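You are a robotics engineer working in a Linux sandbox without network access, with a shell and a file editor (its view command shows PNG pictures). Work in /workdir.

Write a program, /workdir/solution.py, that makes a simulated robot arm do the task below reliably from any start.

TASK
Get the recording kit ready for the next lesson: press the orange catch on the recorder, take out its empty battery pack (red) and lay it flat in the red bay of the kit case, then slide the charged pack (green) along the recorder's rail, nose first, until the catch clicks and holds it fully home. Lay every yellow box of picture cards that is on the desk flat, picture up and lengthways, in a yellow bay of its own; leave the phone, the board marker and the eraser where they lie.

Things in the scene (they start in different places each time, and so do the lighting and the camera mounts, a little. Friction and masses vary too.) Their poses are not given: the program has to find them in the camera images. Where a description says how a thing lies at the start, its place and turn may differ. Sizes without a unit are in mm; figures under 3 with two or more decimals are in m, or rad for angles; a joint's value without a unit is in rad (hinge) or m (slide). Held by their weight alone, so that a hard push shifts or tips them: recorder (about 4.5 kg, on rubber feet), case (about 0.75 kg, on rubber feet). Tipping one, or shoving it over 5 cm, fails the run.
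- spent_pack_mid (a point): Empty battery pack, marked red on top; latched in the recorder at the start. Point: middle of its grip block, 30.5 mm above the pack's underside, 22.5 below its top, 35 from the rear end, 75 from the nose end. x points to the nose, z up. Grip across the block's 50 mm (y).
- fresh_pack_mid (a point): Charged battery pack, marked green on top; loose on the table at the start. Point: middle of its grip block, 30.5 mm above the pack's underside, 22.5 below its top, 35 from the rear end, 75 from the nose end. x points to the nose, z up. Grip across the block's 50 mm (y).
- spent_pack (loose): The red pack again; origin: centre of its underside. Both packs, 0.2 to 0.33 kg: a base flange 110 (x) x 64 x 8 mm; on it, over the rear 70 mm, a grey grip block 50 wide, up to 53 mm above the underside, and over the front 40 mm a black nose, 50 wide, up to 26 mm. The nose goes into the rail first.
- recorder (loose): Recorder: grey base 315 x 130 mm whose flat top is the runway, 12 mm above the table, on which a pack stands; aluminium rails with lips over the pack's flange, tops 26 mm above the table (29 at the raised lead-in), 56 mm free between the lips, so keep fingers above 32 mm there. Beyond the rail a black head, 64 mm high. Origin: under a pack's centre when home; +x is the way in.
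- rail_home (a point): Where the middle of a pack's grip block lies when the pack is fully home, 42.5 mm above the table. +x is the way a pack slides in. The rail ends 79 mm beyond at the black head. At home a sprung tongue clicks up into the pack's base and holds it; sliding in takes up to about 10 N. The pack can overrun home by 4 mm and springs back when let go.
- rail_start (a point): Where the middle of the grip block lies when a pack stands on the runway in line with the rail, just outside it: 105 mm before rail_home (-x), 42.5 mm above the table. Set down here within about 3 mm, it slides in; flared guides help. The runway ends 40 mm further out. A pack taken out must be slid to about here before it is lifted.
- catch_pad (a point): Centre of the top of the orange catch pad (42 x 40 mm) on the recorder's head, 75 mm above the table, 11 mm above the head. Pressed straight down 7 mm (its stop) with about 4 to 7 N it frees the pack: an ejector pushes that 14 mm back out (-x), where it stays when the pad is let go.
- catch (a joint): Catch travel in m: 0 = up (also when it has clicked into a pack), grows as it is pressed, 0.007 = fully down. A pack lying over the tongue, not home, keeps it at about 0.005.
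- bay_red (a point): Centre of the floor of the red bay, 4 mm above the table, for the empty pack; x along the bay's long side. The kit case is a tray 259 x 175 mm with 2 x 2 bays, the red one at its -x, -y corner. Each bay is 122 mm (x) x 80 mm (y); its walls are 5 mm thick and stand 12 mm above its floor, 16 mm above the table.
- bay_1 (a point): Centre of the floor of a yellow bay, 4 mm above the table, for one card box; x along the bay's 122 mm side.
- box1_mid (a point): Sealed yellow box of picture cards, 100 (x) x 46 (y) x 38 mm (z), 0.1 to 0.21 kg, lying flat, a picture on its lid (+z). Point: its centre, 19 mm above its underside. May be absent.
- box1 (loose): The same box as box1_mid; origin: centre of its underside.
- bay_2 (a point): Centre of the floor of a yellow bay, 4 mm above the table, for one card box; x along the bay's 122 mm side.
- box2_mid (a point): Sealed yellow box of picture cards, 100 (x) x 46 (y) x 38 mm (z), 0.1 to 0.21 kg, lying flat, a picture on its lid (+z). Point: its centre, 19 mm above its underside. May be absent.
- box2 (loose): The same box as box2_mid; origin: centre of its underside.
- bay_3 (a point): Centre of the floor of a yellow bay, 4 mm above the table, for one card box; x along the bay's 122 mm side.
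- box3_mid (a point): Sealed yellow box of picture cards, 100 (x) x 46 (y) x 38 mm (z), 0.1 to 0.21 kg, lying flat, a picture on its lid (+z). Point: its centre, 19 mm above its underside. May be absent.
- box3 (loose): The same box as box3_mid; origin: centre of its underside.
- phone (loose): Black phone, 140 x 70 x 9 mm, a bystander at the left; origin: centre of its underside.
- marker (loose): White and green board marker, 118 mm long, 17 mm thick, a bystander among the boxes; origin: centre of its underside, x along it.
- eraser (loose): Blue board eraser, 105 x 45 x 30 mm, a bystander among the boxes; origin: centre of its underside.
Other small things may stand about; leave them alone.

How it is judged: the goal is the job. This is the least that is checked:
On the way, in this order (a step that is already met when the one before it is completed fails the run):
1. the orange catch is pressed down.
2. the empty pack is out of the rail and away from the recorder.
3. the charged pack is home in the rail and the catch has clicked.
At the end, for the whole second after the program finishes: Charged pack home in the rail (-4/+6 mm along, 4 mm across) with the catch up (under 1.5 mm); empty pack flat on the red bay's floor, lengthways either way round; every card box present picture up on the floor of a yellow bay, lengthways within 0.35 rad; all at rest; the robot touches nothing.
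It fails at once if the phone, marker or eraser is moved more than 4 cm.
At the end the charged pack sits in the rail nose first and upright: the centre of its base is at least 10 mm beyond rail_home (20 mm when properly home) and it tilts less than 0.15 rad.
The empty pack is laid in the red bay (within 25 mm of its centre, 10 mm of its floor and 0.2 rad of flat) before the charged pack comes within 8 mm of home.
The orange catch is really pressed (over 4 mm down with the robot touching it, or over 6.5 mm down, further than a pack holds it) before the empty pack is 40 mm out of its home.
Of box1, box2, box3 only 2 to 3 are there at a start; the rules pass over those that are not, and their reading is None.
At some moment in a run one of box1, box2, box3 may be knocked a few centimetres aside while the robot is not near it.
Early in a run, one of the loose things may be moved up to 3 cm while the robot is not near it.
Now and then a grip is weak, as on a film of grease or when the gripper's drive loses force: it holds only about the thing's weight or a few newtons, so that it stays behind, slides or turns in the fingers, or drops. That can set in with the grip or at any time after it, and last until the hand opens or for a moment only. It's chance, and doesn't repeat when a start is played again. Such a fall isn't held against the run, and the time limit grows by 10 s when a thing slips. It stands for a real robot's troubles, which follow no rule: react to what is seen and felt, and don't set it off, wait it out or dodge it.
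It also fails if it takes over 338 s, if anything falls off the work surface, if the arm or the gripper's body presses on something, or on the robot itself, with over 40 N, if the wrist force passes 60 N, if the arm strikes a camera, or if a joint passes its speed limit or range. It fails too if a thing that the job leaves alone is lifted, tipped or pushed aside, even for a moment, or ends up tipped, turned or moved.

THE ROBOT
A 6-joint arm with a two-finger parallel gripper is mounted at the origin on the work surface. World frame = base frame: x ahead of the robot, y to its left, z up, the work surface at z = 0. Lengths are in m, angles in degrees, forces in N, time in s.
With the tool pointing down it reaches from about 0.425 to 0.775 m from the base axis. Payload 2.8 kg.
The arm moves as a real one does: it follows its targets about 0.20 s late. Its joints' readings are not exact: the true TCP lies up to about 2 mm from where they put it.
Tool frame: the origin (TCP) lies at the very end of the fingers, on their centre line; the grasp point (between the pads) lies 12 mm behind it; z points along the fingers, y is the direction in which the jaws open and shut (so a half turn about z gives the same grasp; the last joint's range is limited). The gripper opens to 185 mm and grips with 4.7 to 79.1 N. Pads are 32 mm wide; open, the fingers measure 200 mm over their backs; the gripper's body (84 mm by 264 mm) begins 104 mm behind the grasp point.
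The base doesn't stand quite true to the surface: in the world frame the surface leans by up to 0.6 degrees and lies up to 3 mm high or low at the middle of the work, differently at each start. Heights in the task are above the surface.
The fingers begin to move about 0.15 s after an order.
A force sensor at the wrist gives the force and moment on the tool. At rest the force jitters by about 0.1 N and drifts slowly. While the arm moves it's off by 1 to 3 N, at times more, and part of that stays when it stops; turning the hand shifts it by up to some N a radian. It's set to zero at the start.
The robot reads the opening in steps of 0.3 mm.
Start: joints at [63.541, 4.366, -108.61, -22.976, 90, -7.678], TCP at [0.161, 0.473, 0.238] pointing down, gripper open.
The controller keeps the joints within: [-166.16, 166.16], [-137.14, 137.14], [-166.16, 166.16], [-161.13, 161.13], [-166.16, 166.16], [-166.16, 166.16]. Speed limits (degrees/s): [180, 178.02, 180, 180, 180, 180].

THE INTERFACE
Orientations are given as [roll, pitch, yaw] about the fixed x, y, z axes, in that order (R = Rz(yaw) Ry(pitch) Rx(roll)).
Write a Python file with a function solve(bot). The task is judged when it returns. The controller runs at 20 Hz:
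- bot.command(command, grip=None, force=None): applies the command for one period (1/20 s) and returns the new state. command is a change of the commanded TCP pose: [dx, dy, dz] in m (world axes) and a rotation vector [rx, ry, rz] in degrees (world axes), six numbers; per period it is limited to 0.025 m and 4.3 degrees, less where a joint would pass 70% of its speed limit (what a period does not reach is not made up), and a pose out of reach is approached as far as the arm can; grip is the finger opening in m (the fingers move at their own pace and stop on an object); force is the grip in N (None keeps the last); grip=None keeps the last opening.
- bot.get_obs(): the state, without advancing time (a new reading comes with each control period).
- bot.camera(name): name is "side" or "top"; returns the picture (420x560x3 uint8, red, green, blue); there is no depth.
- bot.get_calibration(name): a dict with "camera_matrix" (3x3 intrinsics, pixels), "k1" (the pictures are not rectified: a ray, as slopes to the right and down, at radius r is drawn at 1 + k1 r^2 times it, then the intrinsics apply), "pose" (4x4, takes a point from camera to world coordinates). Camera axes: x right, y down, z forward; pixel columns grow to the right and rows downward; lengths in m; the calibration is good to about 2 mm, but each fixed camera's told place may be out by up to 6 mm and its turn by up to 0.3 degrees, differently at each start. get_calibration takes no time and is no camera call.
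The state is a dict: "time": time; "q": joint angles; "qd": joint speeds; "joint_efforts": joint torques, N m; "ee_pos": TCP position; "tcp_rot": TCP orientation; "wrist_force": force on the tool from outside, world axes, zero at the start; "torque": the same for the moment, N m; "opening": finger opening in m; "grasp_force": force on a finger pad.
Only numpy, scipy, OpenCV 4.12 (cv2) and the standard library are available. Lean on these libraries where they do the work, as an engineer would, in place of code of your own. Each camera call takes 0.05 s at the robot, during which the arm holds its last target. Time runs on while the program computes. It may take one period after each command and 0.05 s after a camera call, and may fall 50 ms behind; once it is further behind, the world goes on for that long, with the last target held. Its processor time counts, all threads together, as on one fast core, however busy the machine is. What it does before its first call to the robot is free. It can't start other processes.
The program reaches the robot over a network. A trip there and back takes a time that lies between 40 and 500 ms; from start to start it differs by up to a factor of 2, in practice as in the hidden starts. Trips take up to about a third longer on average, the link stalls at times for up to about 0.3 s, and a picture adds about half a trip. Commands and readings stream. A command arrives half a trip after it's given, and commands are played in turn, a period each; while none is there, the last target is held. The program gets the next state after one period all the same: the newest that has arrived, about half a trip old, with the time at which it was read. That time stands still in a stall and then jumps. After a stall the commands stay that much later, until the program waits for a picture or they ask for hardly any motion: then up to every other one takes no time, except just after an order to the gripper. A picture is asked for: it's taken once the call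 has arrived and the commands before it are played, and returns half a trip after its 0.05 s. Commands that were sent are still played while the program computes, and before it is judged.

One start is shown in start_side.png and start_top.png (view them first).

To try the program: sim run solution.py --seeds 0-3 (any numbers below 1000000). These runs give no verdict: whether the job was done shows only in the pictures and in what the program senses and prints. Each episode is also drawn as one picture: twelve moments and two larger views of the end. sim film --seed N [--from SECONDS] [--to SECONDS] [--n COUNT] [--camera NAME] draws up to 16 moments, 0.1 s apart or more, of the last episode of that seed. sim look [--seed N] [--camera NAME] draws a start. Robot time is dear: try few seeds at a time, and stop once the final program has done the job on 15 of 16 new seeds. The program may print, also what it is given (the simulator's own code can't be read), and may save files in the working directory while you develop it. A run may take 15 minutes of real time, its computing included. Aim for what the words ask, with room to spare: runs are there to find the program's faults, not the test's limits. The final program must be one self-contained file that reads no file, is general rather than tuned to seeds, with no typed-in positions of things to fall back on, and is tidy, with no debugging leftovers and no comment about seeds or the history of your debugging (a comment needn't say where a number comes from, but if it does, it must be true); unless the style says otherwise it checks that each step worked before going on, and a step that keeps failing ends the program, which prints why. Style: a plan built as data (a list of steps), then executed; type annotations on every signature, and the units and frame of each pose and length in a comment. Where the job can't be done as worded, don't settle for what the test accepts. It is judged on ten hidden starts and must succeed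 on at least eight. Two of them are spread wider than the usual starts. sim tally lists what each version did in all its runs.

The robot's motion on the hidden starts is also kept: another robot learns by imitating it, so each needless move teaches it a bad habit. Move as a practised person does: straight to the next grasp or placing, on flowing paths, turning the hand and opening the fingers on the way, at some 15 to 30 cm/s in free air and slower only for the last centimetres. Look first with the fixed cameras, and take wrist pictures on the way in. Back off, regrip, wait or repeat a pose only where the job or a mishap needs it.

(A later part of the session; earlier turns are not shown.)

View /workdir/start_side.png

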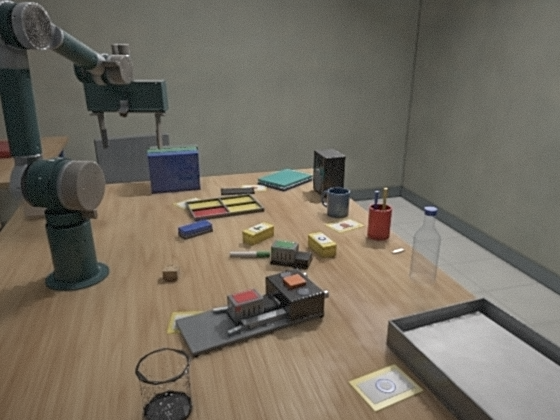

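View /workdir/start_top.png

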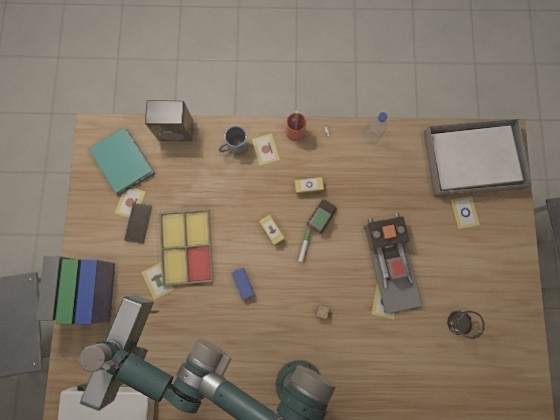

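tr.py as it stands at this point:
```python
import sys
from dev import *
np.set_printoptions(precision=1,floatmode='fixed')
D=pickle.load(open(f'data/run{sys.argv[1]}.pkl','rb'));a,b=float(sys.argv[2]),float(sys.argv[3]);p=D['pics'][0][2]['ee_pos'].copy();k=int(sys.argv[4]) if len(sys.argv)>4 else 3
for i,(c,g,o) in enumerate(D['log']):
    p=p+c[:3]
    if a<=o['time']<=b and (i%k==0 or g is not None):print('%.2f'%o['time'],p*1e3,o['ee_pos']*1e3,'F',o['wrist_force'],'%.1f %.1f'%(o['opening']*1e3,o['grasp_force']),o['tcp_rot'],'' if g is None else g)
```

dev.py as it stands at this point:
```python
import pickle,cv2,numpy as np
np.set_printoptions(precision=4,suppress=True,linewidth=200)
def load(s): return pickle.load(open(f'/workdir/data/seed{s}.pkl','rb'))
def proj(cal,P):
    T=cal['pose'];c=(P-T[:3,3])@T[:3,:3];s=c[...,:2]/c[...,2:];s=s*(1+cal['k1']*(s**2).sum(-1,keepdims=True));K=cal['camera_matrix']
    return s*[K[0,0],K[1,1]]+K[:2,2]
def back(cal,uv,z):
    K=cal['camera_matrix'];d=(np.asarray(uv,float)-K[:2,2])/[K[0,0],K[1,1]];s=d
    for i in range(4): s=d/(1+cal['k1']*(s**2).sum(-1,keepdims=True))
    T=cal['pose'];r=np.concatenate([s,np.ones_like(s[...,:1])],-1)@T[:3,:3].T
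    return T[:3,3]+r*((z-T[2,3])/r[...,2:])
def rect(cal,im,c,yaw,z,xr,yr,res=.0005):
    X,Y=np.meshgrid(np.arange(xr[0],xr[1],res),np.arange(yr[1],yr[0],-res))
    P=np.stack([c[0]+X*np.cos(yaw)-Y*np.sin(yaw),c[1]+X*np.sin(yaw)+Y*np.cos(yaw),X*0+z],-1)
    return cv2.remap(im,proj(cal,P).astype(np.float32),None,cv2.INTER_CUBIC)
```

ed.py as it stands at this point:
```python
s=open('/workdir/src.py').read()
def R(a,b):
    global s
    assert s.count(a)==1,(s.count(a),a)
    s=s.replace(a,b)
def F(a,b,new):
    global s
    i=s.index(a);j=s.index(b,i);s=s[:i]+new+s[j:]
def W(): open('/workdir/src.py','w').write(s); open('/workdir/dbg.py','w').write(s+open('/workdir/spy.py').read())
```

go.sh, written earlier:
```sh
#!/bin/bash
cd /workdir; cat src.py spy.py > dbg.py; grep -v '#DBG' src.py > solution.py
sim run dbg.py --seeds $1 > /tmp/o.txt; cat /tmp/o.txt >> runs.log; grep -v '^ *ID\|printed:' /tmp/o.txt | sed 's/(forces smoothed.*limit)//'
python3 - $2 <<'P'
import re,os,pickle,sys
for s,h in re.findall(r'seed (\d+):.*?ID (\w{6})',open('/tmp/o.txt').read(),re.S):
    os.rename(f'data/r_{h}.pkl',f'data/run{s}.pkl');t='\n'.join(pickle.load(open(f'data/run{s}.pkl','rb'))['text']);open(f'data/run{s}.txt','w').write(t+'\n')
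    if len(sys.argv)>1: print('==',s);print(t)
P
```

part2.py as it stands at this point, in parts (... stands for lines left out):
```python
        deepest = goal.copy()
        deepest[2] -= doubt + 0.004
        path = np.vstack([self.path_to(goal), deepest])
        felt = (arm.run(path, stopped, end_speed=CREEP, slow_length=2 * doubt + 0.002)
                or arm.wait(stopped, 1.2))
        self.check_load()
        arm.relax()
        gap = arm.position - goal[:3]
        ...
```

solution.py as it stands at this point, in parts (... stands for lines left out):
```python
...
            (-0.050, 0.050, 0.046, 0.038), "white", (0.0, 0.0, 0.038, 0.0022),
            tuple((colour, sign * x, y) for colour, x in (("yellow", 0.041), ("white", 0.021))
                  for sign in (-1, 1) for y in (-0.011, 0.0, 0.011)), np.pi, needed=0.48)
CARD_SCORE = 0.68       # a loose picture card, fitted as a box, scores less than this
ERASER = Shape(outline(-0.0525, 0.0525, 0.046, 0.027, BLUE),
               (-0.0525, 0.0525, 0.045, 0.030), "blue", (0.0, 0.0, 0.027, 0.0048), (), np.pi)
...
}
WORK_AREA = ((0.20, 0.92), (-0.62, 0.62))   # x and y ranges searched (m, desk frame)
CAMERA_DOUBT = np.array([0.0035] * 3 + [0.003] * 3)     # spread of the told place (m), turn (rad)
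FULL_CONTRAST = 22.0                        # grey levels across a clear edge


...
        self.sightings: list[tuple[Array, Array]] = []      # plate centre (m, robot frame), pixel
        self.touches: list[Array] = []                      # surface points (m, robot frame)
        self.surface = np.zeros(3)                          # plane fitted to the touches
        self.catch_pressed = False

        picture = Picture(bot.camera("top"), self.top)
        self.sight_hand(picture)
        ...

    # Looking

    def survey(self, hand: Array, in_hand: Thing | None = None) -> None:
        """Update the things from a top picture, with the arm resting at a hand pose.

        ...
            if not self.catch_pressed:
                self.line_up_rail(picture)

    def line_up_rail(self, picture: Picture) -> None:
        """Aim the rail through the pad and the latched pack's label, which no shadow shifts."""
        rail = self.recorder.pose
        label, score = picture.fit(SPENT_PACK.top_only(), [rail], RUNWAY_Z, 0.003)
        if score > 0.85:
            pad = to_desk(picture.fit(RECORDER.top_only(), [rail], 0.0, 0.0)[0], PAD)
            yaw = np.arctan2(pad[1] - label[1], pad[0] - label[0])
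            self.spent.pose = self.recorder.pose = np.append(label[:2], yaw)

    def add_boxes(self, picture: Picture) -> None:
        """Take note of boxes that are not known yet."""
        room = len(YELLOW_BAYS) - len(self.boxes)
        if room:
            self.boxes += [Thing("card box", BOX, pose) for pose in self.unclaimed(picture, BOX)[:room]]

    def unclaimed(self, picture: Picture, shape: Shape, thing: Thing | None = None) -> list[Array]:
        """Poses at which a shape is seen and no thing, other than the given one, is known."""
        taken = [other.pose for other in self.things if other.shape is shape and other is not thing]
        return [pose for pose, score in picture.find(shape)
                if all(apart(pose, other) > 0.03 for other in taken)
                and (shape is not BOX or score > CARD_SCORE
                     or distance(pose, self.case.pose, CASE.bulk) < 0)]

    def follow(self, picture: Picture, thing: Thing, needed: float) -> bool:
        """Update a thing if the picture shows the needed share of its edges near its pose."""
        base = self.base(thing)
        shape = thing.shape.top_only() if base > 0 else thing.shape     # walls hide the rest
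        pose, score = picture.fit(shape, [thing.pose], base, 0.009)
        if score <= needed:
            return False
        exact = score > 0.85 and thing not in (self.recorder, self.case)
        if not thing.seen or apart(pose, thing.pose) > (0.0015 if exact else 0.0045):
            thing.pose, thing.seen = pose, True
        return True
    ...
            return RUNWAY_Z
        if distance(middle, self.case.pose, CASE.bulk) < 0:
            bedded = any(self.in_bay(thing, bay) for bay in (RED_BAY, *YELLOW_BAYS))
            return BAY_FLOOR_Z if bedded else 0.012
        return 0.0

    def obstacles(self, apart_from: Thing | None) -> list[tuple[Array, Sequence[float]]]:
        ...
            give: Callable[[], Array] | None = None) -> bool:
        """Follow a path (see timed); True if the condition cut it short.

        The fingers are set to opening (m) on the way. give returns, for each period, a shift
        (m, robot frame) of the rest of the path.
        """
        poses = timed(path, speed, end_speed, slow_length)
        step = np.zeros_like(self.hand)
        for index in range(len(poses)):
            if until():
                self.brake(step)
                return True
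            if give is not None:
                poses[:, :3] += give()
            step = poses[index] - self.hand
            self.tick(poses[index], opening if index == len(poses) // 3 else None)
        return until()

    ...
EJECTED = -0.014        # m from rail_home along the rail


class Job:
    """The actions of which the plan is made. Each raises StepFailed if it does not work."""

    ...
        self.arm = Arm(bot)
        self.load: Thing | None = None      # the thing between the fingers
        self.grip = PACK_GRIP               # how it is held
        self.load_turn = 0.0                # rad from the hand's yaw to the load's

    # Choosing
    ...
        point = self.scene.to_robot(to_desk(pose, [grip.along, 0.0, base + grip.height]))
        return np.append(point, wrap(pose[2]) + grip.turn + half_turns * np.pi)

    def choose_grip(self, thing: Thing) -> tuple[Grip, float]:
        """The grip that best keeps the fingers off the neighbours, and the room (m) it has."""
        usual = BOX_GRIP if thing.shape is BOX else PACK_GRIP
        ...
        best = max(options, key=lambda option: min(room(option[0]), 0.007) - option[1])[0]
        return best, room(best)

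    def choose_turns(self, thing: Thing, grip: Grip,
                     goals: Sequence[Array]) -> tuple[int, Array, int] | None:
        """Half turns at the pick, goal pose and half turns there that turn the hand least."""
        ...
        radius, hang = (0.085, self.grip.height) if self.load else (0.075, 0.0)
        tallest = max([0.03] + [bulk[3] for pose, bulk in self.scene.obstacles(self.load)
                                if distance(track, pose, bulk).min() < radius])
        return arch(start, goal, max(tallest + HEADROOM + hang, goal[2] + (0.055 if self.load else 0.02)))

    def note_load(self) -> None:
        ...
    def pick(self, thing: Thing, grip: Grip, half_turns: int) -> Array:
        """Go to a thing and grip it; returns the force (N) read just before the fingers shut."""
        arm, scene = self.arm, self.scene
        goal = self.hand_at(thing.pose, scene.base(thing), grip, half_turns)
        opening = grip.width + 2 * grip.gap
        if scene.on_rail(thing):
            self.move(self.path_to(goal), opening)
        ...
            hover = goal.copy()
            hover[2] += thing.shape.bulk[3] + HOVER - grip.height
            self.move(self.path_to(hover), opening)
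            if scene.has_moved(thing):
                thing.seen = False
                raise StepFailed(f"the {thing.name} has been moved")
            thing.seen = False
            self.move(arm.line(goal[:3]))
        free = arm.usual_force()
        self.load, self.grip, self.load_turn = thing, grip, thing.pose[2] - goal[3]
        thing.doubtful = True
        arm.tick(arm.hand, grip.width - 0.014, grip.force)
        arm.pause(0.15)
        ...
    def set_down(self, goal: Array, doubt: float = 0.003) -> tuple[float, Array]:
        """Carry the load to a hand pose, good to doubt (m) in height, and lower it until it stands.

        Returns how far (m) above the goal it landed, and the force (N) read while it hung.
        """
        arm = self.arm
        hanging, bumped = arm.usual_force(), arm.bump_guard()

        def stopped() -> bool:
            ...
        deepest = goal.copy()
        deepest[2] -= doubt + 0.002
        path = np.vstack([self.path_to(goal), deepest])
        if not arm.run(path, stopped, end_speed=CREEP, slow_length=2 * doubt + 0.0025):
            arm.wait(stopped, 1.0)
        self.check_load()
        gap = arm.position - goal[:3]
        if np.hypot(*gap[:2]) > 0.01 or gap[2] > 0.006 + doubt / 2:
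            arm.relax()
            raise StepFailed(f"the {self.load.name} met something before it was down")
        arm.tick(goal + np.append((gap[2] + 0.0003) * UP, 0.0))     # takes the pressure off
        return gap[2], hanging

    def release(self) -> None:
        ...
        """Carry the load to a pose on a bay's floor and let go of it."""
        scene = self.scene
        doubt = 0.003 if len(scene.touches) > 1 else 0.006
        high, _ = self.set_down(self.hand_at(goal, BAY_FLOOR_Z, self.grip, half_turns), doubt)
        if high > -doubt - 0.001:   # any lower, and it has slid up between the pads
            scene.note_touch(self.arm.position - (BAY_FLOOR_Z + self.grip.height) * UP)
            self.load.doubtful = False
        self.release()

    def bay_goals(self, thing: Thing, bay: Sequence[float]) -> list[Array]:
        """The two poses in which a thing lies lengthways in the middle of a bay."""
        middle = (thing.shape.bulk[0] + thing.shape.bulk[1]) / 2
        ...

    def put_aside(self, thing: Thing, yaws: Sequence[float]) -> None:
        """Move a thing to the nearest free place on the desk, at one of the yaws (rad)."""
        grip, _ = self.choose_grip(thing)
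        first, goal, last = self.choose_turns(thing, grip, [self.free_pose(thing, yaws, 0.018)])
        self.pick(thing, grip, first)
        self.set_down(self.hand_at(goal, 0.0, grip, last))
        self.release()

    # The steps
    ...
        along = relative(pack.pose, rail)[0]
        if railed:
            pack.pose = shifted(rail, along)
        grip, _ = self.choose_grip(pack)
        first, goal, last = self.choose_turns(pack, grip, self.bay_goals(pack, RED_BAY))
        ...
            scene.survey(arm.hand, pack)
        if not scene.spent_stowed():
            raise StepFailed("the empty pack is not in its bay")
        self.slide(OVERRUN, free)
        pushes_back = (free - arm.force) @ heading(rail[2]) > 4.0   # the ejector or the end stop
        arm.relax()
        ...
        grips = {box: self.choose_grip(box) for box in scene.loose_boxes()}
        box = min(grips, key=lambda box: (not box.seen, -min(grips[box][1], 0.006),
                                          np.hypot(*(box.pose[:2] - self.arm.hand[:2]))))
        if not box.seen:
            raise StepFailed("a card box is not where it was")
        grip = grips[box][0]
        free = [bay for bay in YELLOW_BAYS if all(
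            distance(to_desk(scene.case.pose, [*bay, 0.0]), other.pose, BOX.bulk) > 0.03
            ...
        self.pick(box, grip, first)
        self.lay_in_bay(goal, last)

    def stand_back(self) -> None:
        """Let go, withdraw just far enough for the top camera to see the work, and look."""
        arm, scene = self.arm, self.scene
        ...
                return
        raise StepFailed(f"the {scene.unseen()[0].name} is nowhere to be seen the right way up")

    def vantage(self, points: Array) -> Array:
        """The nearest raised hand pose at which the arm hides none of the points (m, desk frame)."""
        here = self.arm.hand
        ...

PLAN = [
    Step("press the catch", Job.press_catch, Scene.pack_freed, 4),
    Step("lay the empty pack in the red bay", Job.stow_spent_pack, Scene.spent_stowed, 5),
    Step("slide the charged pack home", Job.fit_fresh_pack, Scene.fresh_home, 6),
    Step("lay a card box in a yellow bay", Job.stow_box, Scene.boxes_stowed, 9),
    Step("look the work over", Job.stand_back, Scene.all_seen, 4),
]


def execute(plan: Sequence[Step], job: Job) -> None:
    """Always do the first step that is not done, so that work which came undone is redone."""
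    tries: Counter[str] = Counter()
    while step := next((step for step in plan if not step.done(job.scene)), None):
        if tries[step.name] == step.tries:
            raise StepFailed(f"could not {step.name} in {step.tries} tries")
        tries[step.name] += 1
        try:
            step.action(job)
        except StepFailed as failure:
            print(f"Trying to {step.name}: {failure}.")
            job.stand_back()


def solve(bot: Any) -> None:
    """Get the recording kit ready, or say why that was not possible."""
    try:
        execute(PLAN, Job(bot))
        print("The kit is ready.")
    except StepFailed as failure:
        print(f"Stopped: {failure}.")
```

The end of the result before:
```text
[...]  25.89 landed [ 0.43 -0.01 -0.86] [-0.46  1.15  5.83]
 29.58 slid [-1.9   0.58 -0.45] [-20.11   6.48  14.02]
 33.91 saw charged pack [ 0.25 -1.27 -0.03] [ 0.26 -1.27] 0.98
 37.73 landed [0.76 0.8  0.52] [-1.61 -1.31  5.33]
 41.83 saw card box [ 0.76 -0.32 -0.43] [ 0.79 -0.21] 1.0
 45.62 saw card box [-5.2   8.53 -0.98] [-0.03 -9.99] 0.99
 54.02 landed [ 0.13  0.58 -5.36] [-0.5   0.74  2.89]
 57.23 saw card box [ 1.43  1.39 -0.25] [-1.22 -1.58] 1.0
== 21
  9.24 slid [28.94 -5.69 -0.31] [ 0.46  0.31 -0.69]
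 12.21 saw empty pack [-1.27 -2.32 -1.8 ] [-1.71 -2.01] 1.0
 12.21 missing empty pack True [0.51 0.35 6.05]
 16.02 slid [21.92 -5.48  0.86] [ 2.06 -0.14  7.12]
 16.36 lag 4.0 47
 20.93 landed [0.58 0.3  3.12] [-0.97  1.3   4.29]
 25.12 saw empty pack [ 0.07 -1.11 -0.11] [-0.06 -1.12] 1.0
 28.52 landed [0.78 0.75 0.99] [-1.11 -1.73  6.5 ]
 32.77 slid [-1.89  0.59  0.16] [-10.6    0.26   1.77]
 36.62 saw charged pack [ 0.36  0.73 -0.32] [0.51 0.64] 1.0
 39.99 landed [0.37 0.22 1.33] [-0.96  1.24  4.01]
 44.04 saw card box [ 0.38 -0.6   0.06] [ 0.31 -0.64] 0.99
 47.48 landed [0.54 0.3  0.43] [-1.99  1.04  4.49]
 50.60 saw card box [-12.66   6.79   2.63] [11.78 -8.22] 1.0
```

View /workdir/pics/part_0_14.png

```bash
cd /workdir; cp $(ls -t pics/film_*_21.png|head -1) /tmp/f.png; python3 tr.py 21 47.2 50.7 4; python3 tr.py 20 41.8 43.5 4;python3 tr.py 19 40.4 45.8 12
```

View /tmp/f.png

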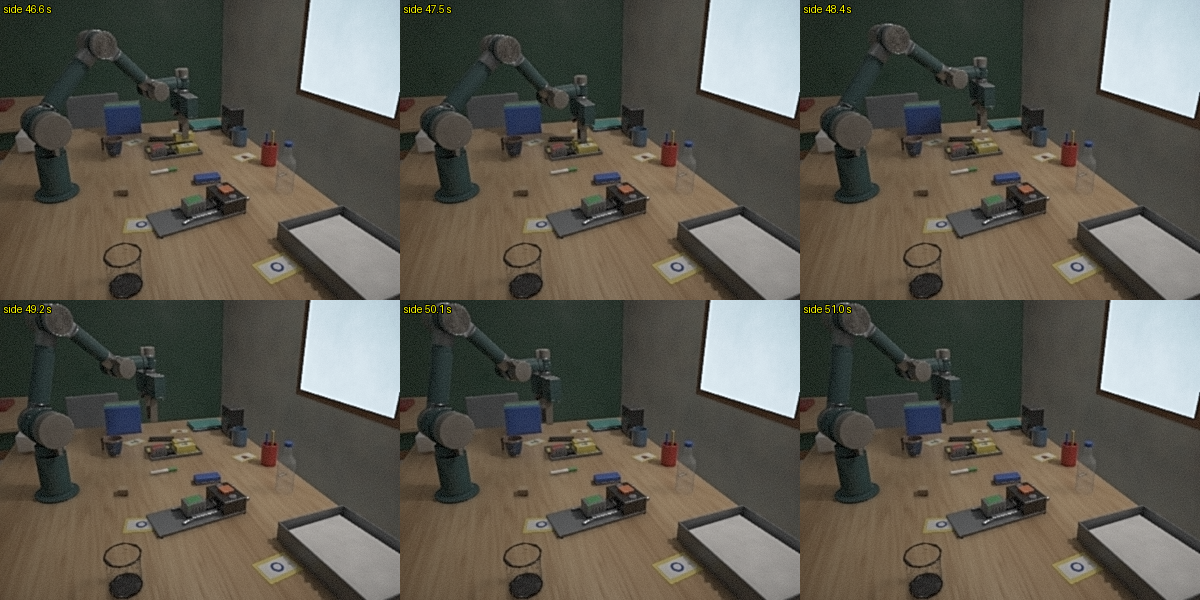

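```text
47.27 [ 659.9 -191.7   20.8] [ 660.1 -191.3   23.9] F [-0.0 -1.7 -1.0] 45.9 18.0 [180.0  -0.0  -6.7] 
47.48 [ 659.9 -191.7   19.8] [ 660.4 -191.4   23.2] F [-2.1 -0.7  3.9] 45.9 18.0 [180.0  -0.1  -6.7] 
47.56 [ 659.9 -191.7   22.3] [ 660.6 -191.4   23.1] F [-1.8 -0.9  4.6] 45.9 18.0 [180.0  -0.1  -6.7] 0.06
48.08 [ 659.9 -191.7   23.2] [ 660.8 -191.6   22.5] F [-0.4 -1.6 -0.2] 59.0 0.0 [180.0  -0.2  -6.7] 
48.27 [ 659.9 -191.7   32.0] [ 660.0 -191.2   21.8] F [-0.1 -1.6  0.1] 59.9 0.0 [-180.0    0.0   -6.7] 
48.47 [ 659.9 -191.7   63.3] [ 659.0 -190.8   22.7] F [-0.2 -1.7 -0.2] 59.9 0.0 [-179.9    0.2   -6.7] 
48.67 [ 659.9 -191.7  116.4] [ 656.9 -190.0   33.8] F [-0.3 -1.7 -1.1] 59.9 0.0 [-179.9    0.5   -6.7] 
48.88 [ 648.3 -191.2  152.6] [ 657.8 -190.3   70.6] F [-0.6 -1.5 -0.9] 59.9 0.0 [-179.9    0.4   -6.7] 
49.06 [ 598.2 -189.1  167.8] [ 658.9 -190.9  116.3] F [ 0.2 -1.6  0.8] 59.9 0.0 [-180.0    0.1   -6.7] 
49.26 [ 541.1 -186.8  168.4] [ 645.2 -191.7  155.1] F [ 1.8 -1.8  2.0] 59.9 0.0 [179.9  -0.5  -7.1] 
49.44 [ 499.0 -185.0  165.0] [ 602.4 -189.5  168.1] F [ 0.0 -1.1  0.1] 59.9 0.0 [180.0  -0.1  -8.2] 
49.67 [ 486.2 -184.5  155.7] [ 541.4 -187.1  170.6] F [-0.6 -0.9  1.2] 59.9 0.0 [-180.0    0.0   -9.8] 
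49.87 [ 486.2 -184.5  148.8] [ 502.4 -185.2  167.0] F [-0.9 -2.2  0.4] 59.9 0.0 [180.0  -0.0 -10.8] 
50.08 [ 486.2 -184.5  148.8] [ 488.9 -184.4  158.5] F [-0.1 -1.6 -0.0] 59.9 0.0 [180.0  -0.1 -11.2] 
50.27 [ 486.2 -184.5  148.8] [ 487.1 -184.2  152.2] F [-0.2 -1.4  0.1] 59.9 0.0 [180.0  -0.1 -11.2] 
41.96 [671.4 170.6  18.5] [671.9 171.1  16.6] F [ 3.8 -4.2  2.0] 45.9 18.0 [-180.0   -0.0  -32.6] 
42.17 [671.4 170.6  37.4] [671.9 171.1  16.5] F [ 5.3 -4.0  0.5] 45.9 9.0 [-180.0   -0.0  -32.6] 
42.34 [665.8 180.4  67.9] [670.2 170.8  17.5] F [ 4.9 -3.8 -2.2] 45.9 9.0 [179.8   0.2 -32.6] 
42.58 [640.8 224.0  80.8] [669.1 170.6  36.1] F [ 4.7 -3.8 -1.6] 45.6 9.0 [179.8   0.3 -32.6] 
42.77 [622.9 255.3  82.7] [668.0 177.1  63.8] F [ 6.1 -5.9 -0.9] 32.1 0.0 [-179.9   -0.1  -31.6] 
42.83 [622.9 255.3  82.7] [665.7 185.8  72.3] F [ 6.3 -5.2  1.5] 32.1 0.0 [-179.7   -0.3  -30.3] 0.06
43.32 [622.9 255.3  82.7] [623.8 254.0  83.1] F [ 4.2 -2.8  0.0] 50.9 0.0 [179.9   0.1 -20.4] 
40.95 [375.3 125.1  45.9] [375.5 125.6  15.9] F [1.4 0.5 1.5] 45.9 18.0 [180.0  -0.0  86.6] 
41.56 [363.7 221.4  96.8] [372.4 142.0  79.2] F [-0.0 -1.1 -0.1] 45.9 18.0 [-179.8    0.0   79.4] 
42.14 [348.1 351.1  85.1] [359.0 258.6  97.3] F [ 0.2 -0.8 -0.9] 45.9 18.0 [-180.0    0.1   38.5] 
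42.75 [345.9 369.1  26.6] [346.6 362.9  57.8] F [-0.2 -0.4 -2.0] 45.9 18.0 [179.9   0.2   2.2] 
43.33 [345.9 369.1  21.3] [346.5 369.4  25.7] F [ 0.3 -0.6 -1.2] 45.9 18.0 [-180.0   -0.0    0.8] 
43.96 [345.9 369.1  18.3] [346.2 369.6  21.2] F [-0.0 -2.0  1.4] 45.9 18.0 [-180.0   -0.0    0.8] 
44.55 [345.9 369.1  15.4] [346.2 369.7  18.3] F [ 0.5 -0.3  1.6] 45.9 18.0 [-180.0   -0.0    0.8] 
45.12 [345.9 369.1  14.6] [346.1 369.5  15.5] F [0.4 0.2 1.5] 45.9 18.0 [180.0   0.0   0.8] 
45.74 [345.9 369.1  14.5] [346.1 369.6  15.4] F [0.4 0.3 1.7] 45.9 18.0 [-180.0   -0.0    0.8] 
45.80 [345.9 369.1  14.5] [346.1 369.5  15.4] F [0.4 0.3 1.6] 45.9 18.0 [180.0  -0.0   0.8] 0.06
```

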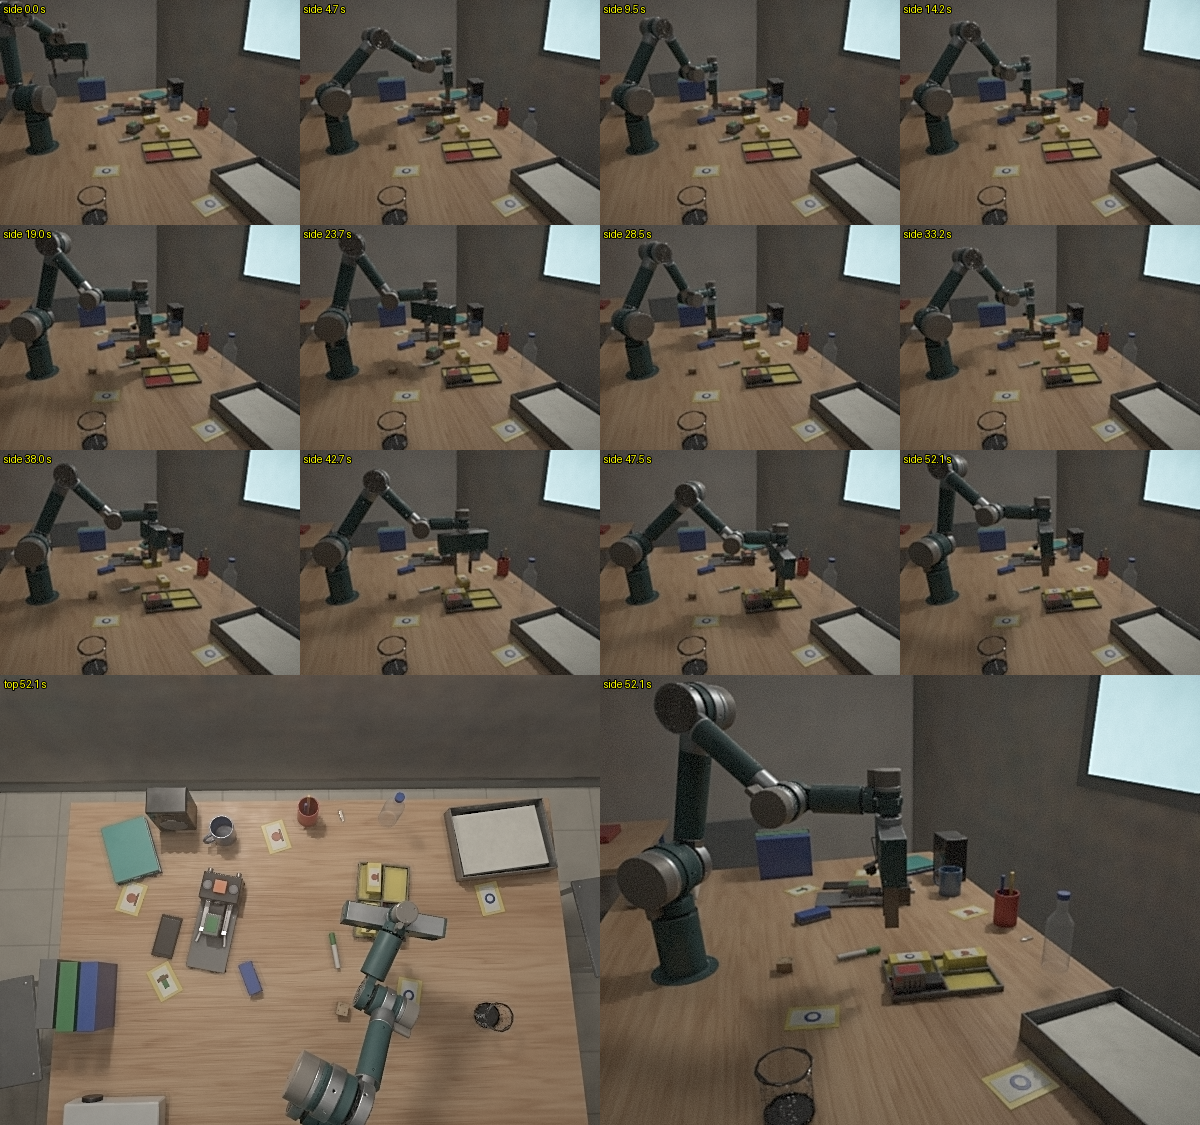

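```bash
cd /workdir; python3 - <<'E'
from dev import *
d=load(1)
def tri(ut,us):
    A=[];b=[]
    for c,u in((d['cal_top'],ut),(d['cal_side'],us)):
        o=c['pose'][:3,3];r=back(c,u,0.)-o;r/=np.linalg.norm(r);M=np.eye(3)-np.outer(r,r);A.append(M);b.append(M@o)
    return np.linalg.lstsq(np.vstack(A),np.concatenate(b),rcond=None)[0]
T=lambda x,y:((x-646)/1.7+100,y/1.7+100)
print('bottle cap',tri(T(1132,31),(429,202)),'pen tip',tri(T(975,14),(386,180)),'mug',tri(T(872,70),(330,184)),'speaker',tri(T(755,25),(326,144)),'books',tri(T(672,282),(193,147)))
# outermost reach of the gripper body in the runs so far
for s in range(2,22):
    D=pickle.load(open(f'data/run{s}.pkl','rb'));P=[]
    for c,g,o in D['log']:
        y=np.radians(o['tcp_rot'][2]);
        if o['ee_pos'][2]<.08: P+=[o['ee_pos']+k*.132*np.array([-np.sin(y),np.cos(y),0]) for k in(-1,1)]
    P=np.array(P);q=np.array([l[2]['q'] for l in D['log']]);print(s,P[P[:,0].argmax()].round(2),P[P[:,1].argmax()].round(2),P[P[:,1].argmin()].round(2),abs(q).max(0).round())
E
```

```text
bottle cap [ 0.8615 -0.2795  0.1845] pen tip [0.9203 0.0264 0.142 ] mug [0.8275 0.244  0.0742] speaker [0.9    0.467  0.1605] books [0.3937 0.6048 0.171 ]
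2 [ 0.82 -0.05  0.05] [0.46 0.42 0.08] [ 0.58 -0.52  0.02] [ 64.  53. 136.  77.  90.  60.]
3 [0.82 0.09 0.06] [0.55 0.44 0.02] [ 0.35 -0.41  0.07] [ 64.  53. 143.  82.  90.  78.]
4 [ 0.74 -0.24  0.05] [0.4  0.52 0.04] [ 0.36 -0.56  0.03] [ 64.  51. 141.  69.  90.  84.]
5 [ 0.77 -0.04  0.06] [0.52 0.39 0.02] [ 0.63 -0.45  0.06] [ 64.  52. 135.  72.  90.  90.]
6 [0.81 0.17 0.05] [0.38 0.51 0.04] [ 0.48 -0.57  0.02] [ 64.  51. 139.  72.  90. 101.]
7 [0.74 0.06 0.07] [0.51 0.59 0.08] [ 0.63 -0.38  0.07] [ 64.  50. 140.  79.  90.  86.]
8 [ 0.7  -0.19  0.07] [0.59 0.35 0.07] [ 0.37 -0.58  0.03] [ 64.  50. 144.  80.  90. 127.]
9 [0.78 0.17 0.05] [0.48 0.56 0.02] [ 0.43 -0.4   0.07] [ 64.  48. 141.  79.  90. 138.]
10 [ 0.81 -0.18  0.05] [0.39 0.52 0.04] [ 0.45 -0.52  0.03] [ 64.  52. 139.  79.  90. 138.]
11 [ 0.79 -0.05  0.06] [0.4  0.36 0.03] [ 0.5  -0.47  0.02] [ 64.  52. 144.  87.  90.  95.]
12 [ 0.75 -0.06  0.06] [0.41 0.59 0.02] [ 0.63 -0.42  0.07] [ 64.  50. 139.  76.  90.  83.]
13 [0.72 0.04 0.05] [0.58 0.54 0.02] [ 0.57 -0.54  0.07] [ 64.  51. 140.  80.  90. 131.]
14 [0.79 0.04 0.05] [0.56 0.48 0.02] [ 0.38 -0.45  0.07] [ 64.  52. 140.  80.  90.  85.]
15 [ 0.81 -0.21  0.05] [0.41 0.57 0.04] [ 0.6  -0.42  0.02] [ 64.  54. 143.  86.  90. 158.]
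16 [ 0.68 -0.01  0.06] [0.48 0.53 0.02] [ 0.52 -0.52  0.07] [ 64.  44. 144.  86.  90.  55.]
17 [ 0.68 -0.18  0.05] [0.38 0.45 0.04] [ 0.37 -0.54  0.02] [ 64.  46. 139.  74.  90.  58.]
18 [ 0.76 -0.15  0.06] [0.47 0.53 0.02] [ 0.52 -0.49  0.07] [ 64.  46. 140.  78.  90.  78.]
19 [0.73 0.12 0.05] [0.47 0.5  0.02] [ 0.59 -0.36  0.07] [ 64.  46. 151.  93.  90. 122.]
20 [0.75 0.28 0.05] [0.49 0.58 0.02] [ 0.31 -0.44  0.04] [ 64.  51. 142.  80.  90.  68.]
21 [ 0.76 -0.04  0.05] [0.45 0.49 0.04] [ 0.5  -0.39  0.03] [ 64.  50. 133.  74.  90.  79.]
```

```bash
cd /workdir; python3 - <<'E'
from ed import *
import ed
# phantoms under the arm
R("CARD_SCORE = 0.68","CARD_SCORE = 0.75")
R('''        self.catch_pressed = False
''','''        self.catch_pressed = False
''')
F("    def survey(","    def line_up_rail",'''    def hidden(self, thing: Thing) -> bool:
        """Whether the arm, as last read, may hide some of a thing from the top camera."""
        state = self.bot.get_obs()
        hand = np.append(state["ee_pos"], np.radians(state["tcp_rot"][2]))
        return hidden_by_arm(spread(thing, 0.0), self.top.place, hand)

    def survey(self, hand: Array, at_hand: Thing | None = None) -> None:
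        """Update the things, but for the one at hand, with the arm sent to rest at a hand pose.

        A thing that the arm hides keeps its pose; one that should show and does not is unseen.
        """
        picture = Picture(self.bot.camera("top"), self.top)
        if apart(self.bot.get_obs()["ee_pos"], hand) < 0.003:
            self.sight_hand(picture)
        missing = [thing for thing in self.things
                   if thing is not at_hand and not self.follow(picture, thing)
                   and (not self.hidden(thing) or (at_hand is None and not thing.seen))]
        for thing in missing:
            poses = self.unclaimed(picture, thing)
            if poses:
                thing.pose, thing.seen = min(poses, key=partial(apart, thing.pose)), False
                self.follow(picture, thing)
            thing.seen = bool(poses) or thing is self.case      # a full case shows little of itself
            LOG("missing", thing.name, thing.seen, thing.pose)  #DBG
        for box in self.boxes:
            if box.seen and box not in self.loose_boxes():
                box.doubtful = False
        if at_hand is None:
            self.add_boxes(picture)
            if not self.catch_pressed:
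                self.line_up_rail(picture)

''')
F("    def add_boxes(","        base = self.base(thing)\n        shape",'''    def add_boxes(self, picture: Picture) -> None:
        """Take note of boxes on the desk that are not known yet."""
        box = Thing("card box", BOX, np.zeros(3))
        self.boxes += [replace(box, pose=pose) for pose in self.unclaimed(picture, box)
                       if distance(pose, self.case.pose, CASE.bulk) > 0]
        del self.boxes[len(YELLOW_BAYS):]

    def unclaimed(self, picture: Picture, thing: Thing) -> list[Array]:
        """Poses at which a thing's shape is seen and no other thing of that shape is known."""
        def convincing(pose: Array, score: float) -> bool:
            if self.hidden(replace(thing, pose=pose)):
                return score > SURE_SCORE
            return (thing.shape is not BOX or score > CARD_SCORE
                    or distance(pose, self.case.pose, CASE.bulk) < 0)

        taken = [other.pose for other in self.things
                 if other.shape is thing.shape and other is not thing]
        return [pose for pose, score in picture.find(thing.shape)
                if convincing(pose, score) and all(apart(pose, other) > 0.03 for other in taken)]

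    def follow(self, picture: Picture, thing: Thing) -> bool:
        """Update a thing if the picture shows it near its pose."""
''')
R("if score <= needed:","if score <= (SURE_SCORE if self.hidden(thing) and thing is not self.case else shape.needed):")
ed.s=ed.s.replace("score > 0.85","score > SURE_SCORE")
R("FULL_CONTRAST = ","SURE_SCORE = 0.85                           # share of its edges that a thing in plain view shows\nFULL_CONTRAST = ")
R("else 0.012\n","else PROPPED_Z\n")
R("PAD = np","PROPPED_Z = 0.010       # m above the surface, of the middle of a thing propped on a bay's wall\nPAD = np")
# grips as a function of the scene
i=ed.s.index("    def choose_grip(");j=ed.s.index("    def choose_turns(");ed.s=ed.s[:i]+ed.s[j:]
R("class Job:",'''def choose_grip(scene: Scene, thing: Thing) -> tuple[Grip, float]:
    """The grip that best keeps the hand off a thing's neighbours, and the fingers' room (m)."""
    usual = BOX_GRIP if thing.shape is BOX else PACK_GRIP
    if scene.on_rail(thing):
        return usual, usual.gap
    if thing.shape is BOX:
        grips = [replace(usual, along=along) for along in (0.0, -0.01, 0.01, -0.02, 0.02)]
        grips += [replace(usual, height=0.023),
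                  replace(usual, height=0.021, width=0.100, turn=np.pi / 2)]
    else:
        grips = [replace(usual, along=along) for along in (0.010, 0.018, 0.0, -0.012)]
        grips += [replace(usual, height=0.036)]
    base, obstacles = scene.base(thing), scene.obstacles(thing)

    def room(grip: Grip) -> float:
        fingers = to_desk(shifted(thing.pose, grip.along) + [0, 0, grip.turn],
                          [[x, side * (grip.width / 2 + grip.gap + depth), 0] for side in (-1, 1)
                           for x in np.linspace(-0.016, 0.016, 7) for depth in (0.0, 0.008)])
        return min([grip.gap] + [distance(fingers, pose, bulk).min() for pose, bulk in obstacles
                                 if bulk[3] > base + grip.height - 0.0035])

    def overhang(grip: Grip) -> float:
        """How far (m) the gripper's body would stick out among the things beyond the work."""
        ends = to_desk(thing.pose + [0, 0, grip.turn], [[0, -0.132, 0], [0, 0.132, 0]])
        return max(0.0, np.linalg.norm(ends, axis=1).max() - OUTER_REACH - 0.07)

    best, best_worth = usual, -np.inf
    for rank, grip in enumerate(grips):
        cost = 0.0007 * rank + 0.3 * overhang(grip)
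        for gap in (0.014, 0.010, 0.007, 0.005, 0.003):
            if best_worth < AMPLE_ROOM - cost:
                worth = min(room(replace(grip, gap=gap)), AMPLE_ROOM) - cost
                if worth > best_worth:
                    best, best_worth = replace(grip, gap=gap), worth
    return best, room(best)


def packs_reachable(scene: Scene) -> bool:
    """Whether no box that could be stowed first keeps the fingers from the pack that is next."""
    pack = scene.fresh if scene.spent_stowed() else scene.spent
    return scene.boxes_stowed() or choose_grip(scene, pack)[1] > 0.004


class Job:''')
R("HOVER = ","AMPLE_ROOM = 0.007      # m beside a finger, beyond which more is no better\nHOVER = ")
ed.s=ed.s.replace("self.choose_grip(thing)","choose_grip(self.scene, thing)").replace("self.choose_grip(","choose_grip(scene, ")
R('''    Step("lay the empty''','''    Step("clear a card box out of the way", Job.stow_box, packs_reachable, 5),
    Step("lay the empty''')
R('''        goal = self.hand_at(thing.pose, scene.base(thing), grip, half_turns)
''','''        if not thing.seen:
            raise StepFailed(f"the {thing.name} is not where it was")
        if choose_grip(scene, thing)[1] < 0.0:
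            raise StepFailed(f"the fingers have no room beside the {thing.name}")
        self.propped = scene.base(thing) > 0 and not scene.on_rail(thing)
        goal = self.hand_at(thing.pose, scene.base(thing), grip, half_turns)
''')
R('''        if not box.seen:
            raise StepFailed("a card box is not where it was")
''','')
R('''        self.load_turn = 0.0 ''','''        self.propped = False                # it was picked off something, at an unsure height
        self.load_turn = 0.0 ''')
F("            if scene.has_moved(thing):","            self.move(arm.line(goal","""            thing.seen = False
            if scene.has_moved(thing):
                raise StepFailed(f"the {thing.name} has been moved")
            if not arm.wait(lambda: apart(arm.position, goal) < 0.004, 1.0):
                raise StepFailed(f"the {thing.name} is out of reach")
""")
R('''        hanging, bumped = arm''','''        doubt = 0.008 if self.propped else doubt
        hanging, bumped = arm''')
R('''            scene.note_touch(self.arm.position - (BAY_FLOOR_Z + self.grip.height) * UP)
            self.load.doubtful = False
''','''            self.load.doubtful = False
            if not self.propped:
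                scene.note_touch(self.arm.position - (BAY_FLOOR_Z + self.grip.height) * UP)
''')
R("high, _ = self.set_down","felt, _ = self.set_down")
R("        if high > -doubt - 0.001:   # any lower, and it has slid up between the pads\n","        if felt:\n")
R('''        if not arm.run(path, stopped, end_speed=CREEP, slow_length=2 * doubt + 0.0025):
            arm.wait(stopped, 1.0)
''','''        felt = (arm.run(path, stopped, end_speed=CREEP, slow_length=2 * doubt + 0.002)
                or arm.wait(stopped, 0.8))
''')
R("return gap[2], hanging","return felt, hanging")
R("Returns how far (m) above the goal it landed, and the force (N) read while it hung.","Returns whether it was felt to land, rather than slide up between the pads, and the\n        force (N) read while it hung.")
# opening once the hand is up
R('''        step = np.zeros_like(self.hand)
''','''        step = np.zeros_like(self.hand)
        under_way = np.argmax(np.hypot(*(poses - self.hand)[:, :2].T) > 0.002)
''')
R("index == len(poses) // 3","index == under_way")
R("on the way. give returns, for each period, a shift\n        (m, robot frame) of the rest of the path.","once the hand moves sideways. give returns, for each\n        period, a shift (m, robot frame) of the rest of the path.")
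R("goal[2] + (0.055 if self.load else 0.02)","goal[2] + (0.055 if self.load else 0.0)")
# jam: draw back
F("        self.slide(OVERRUN, free)","        self.release()\n        pack.pose = scene.rec",'''        stopped = self.slide(OVERRUN, free)
        pushes_back = (free - arm.force) @ heading(rail[2]) > 4.0   # the ejector or the end stop
        arm.relax()
        self.note_load()
        short = relative(pack.pose, scene.recorder.pose)[0] < -0.001
        if stopped and short:
            arm.pause(0.7)
            self.slide(RAIL_START, free)
            raise StepFailed("the charged pack jammed in the rail")
        if short or not pushes_back:
            raise StepFailed("the charged pack was not felt to reach the end of the rail")
''')
F("    def stand_back(","    def vantage(",'''    def stand_back(self, things: Sequence[Thing] = ()) -> None:
        """Let go, withdraw until the top camera sees these and all unseen things, and look."""
        scene = self.scene
        if self.load is not None:
            self.release()
        for margin in (0.012, 0.08):
            wanted = [*things, *scene.unseen()] or [scene.spent]
            points = np.vstack([spread(thing, margin) for thing in wanted])
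            self.move(self.path_to(self.vantage(points)))
            self.arm.settle()
            scene.survey(self.arm.hand)
            if scene.all_seen():
                return

    def look_over(self) -> None:
        """Withdraw from the case and look at everything in it."""
        self.stand_back([self.scene.spent, *self.scene.boxes])

''')
R("Job.stand_back, Scene.all_seen, 4","Job.look_over, Scene.all_seen, 3")
R('''            raise StepFailed(f"could not {step.name} in {step.tries} tries")
''','''            raise StepFailed(f"could not {step.name} in {step.tries} tries")
''')
F("    tries: Counter","def solve(",'''    tries: Counter[str] = Counter()
    fruitless_looks = 0
    while step := next((step for step in plan if not step.done(job.scene)), None):
        if tries[step.name] == step.tries:
            raise StepFailed(f"could not {step.name} in {step.tries} tries")
        tries[step.name] += 1
        LOG("STEP", step.name)  #DBG
        try:
            step.action(job)
        except StepFailed as failure:
            print(f"Trying to {step.name}: {failure}.")
            job.stand_back()
            fruitless_looks = 0 if job.scene.all_seen() else fruitless_looks + 1
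            if fruitless_looks == 2:
                raise StepFailed(f"the {job.scene.unseen()[0].name} is nowhere to be seen "
                                 "the right way up") from failure


''')
R('''*self.scene.boxes])
''','''*self.scene.boxes])
        if not self.scene.all_seen():
            raise StepFailed(f"the {self.scene.unseen()[0].name} is not where it was left")
''')
W()
E
cat > inject.py <<'E'

# development only: let go of each thing once in mid-carry
_rng=None; _done=set(); _sd=Job.set_down
def _set_down(self, goal, doubt=0.003):
    global _rng
    if _rng is None: _rng=np.random.default_rng(int(abs(goal[0])*1e6))
    if id(self.load) in _done: return _sd(self, goal, doubt)
    _done.add(id(self.load)); arm=self.arm; left=apart(arm.hand,goal)*_rng.uniform(0.0,0.9); n=[0]; g=self.grip; name=self.load.name
    def tick(hand,o=None,f=None):
        if n[0] or apart(hand,goal)<left:
            n[0]+=1
            if n[0]==1: o=g.width+.002; print('INJECT',name,round(left,2))
            if n[0]==6: o=g.width-.014
        Arm.tick(arm,hand,o,f)
    arm.tick=tick
    try: return _sd(self, goal, doubt)
    finally: del arm.tick
Job.set_down=_set_down
E
sed -i 's/cat src.py spy.py >/cat src.py spy.py $INJ >/' go.sh; INJ=inject.py ./go.sh 22-25 | grep -v drawn
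```

```text
seed 22: ran (38.33 s, 0.99 s of it while the program computed)
  peaks : {'wrist_N': 26.95, 'joint_speed': 0.31}
    INJECT empty pack 0.08
    Trying to lay the empty pack in the red bay: the empty pack slipped out of the fingers.
    Trying to lay the empty pack in the red bay: the empty pack has been moved.
    Trying to lay the empty pack in the red bay: the empty pack has been moved.
    Trying to lay the empty pack in the red bay: the empty pack has been moved.
    Trying to lay the empty pack in the red bay: the empty pack has been moved.
    Stopped: could not lay the empty pack in the red bay in 5 tries.
seed 23: ran (102.87 s, 2.38 s of it while the program computed)
  peaks : {'wrist_N': 33.75, 'joint_speed': 0.59}
    INJECT empty pack 0.34
    Trying to lay the empty pack in the red bay: the empty pack slipped out of the fingers.
    INJECT charged pack 0.13
    Trying to slide the charged pack home: the charged pack slipped out of the fingers.
    INJECT card box 0.25
    Trying to lay a card box in a yellow bay: the card box slipped out of the fingers.
    Trying to lay a card box in a yellow bay: the card box has been moved.
    INJECT card box 0.11
    Trying to lay a card box in a yellow bay: the card box slipped out of the fingers.
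    INJECT card box 0.13
    Trying to lay a card box in a yellow bay: the card box slipped out of the fingers.
    The kit is ready.
seed 24: stopped at 39.99 s: the force at the wrist passed 60 N (39.99 s, 0.74 s of it while the program computed)
  peaks : {'wrist_N': 62.71, 'joint_speed': 0.29}
    INJECT empty pack 0.36
    Trying to lay the empty pack in the red bay: the empty pack slipped out of the fingers.
    Trying to slide the charged pack home: the charged pack has been moved.
    INJECT charged pack 0.03
seed 25: stopped at 65.00 s: the force at the wrist passed 60 N (65.0 s, 1.27 s of it while the program computed)
  peaks : {'wrist_N': 64.43, 'joint_speed': 0.37}
    INJECT empty pack 0.64
    Trying to lay the empty pack in the red bay: the empty pack slipped out of the fingers.
    INJECT charged pack 0.32
    Trying to slide the charged pack home: the charged pack slipped out of the fingers.
    INJECT card box 0.25
    Trying to lay a card box in a yellow bay: the card box slipped out of the fingers.
    INJECT card box 0.02
4 run
```

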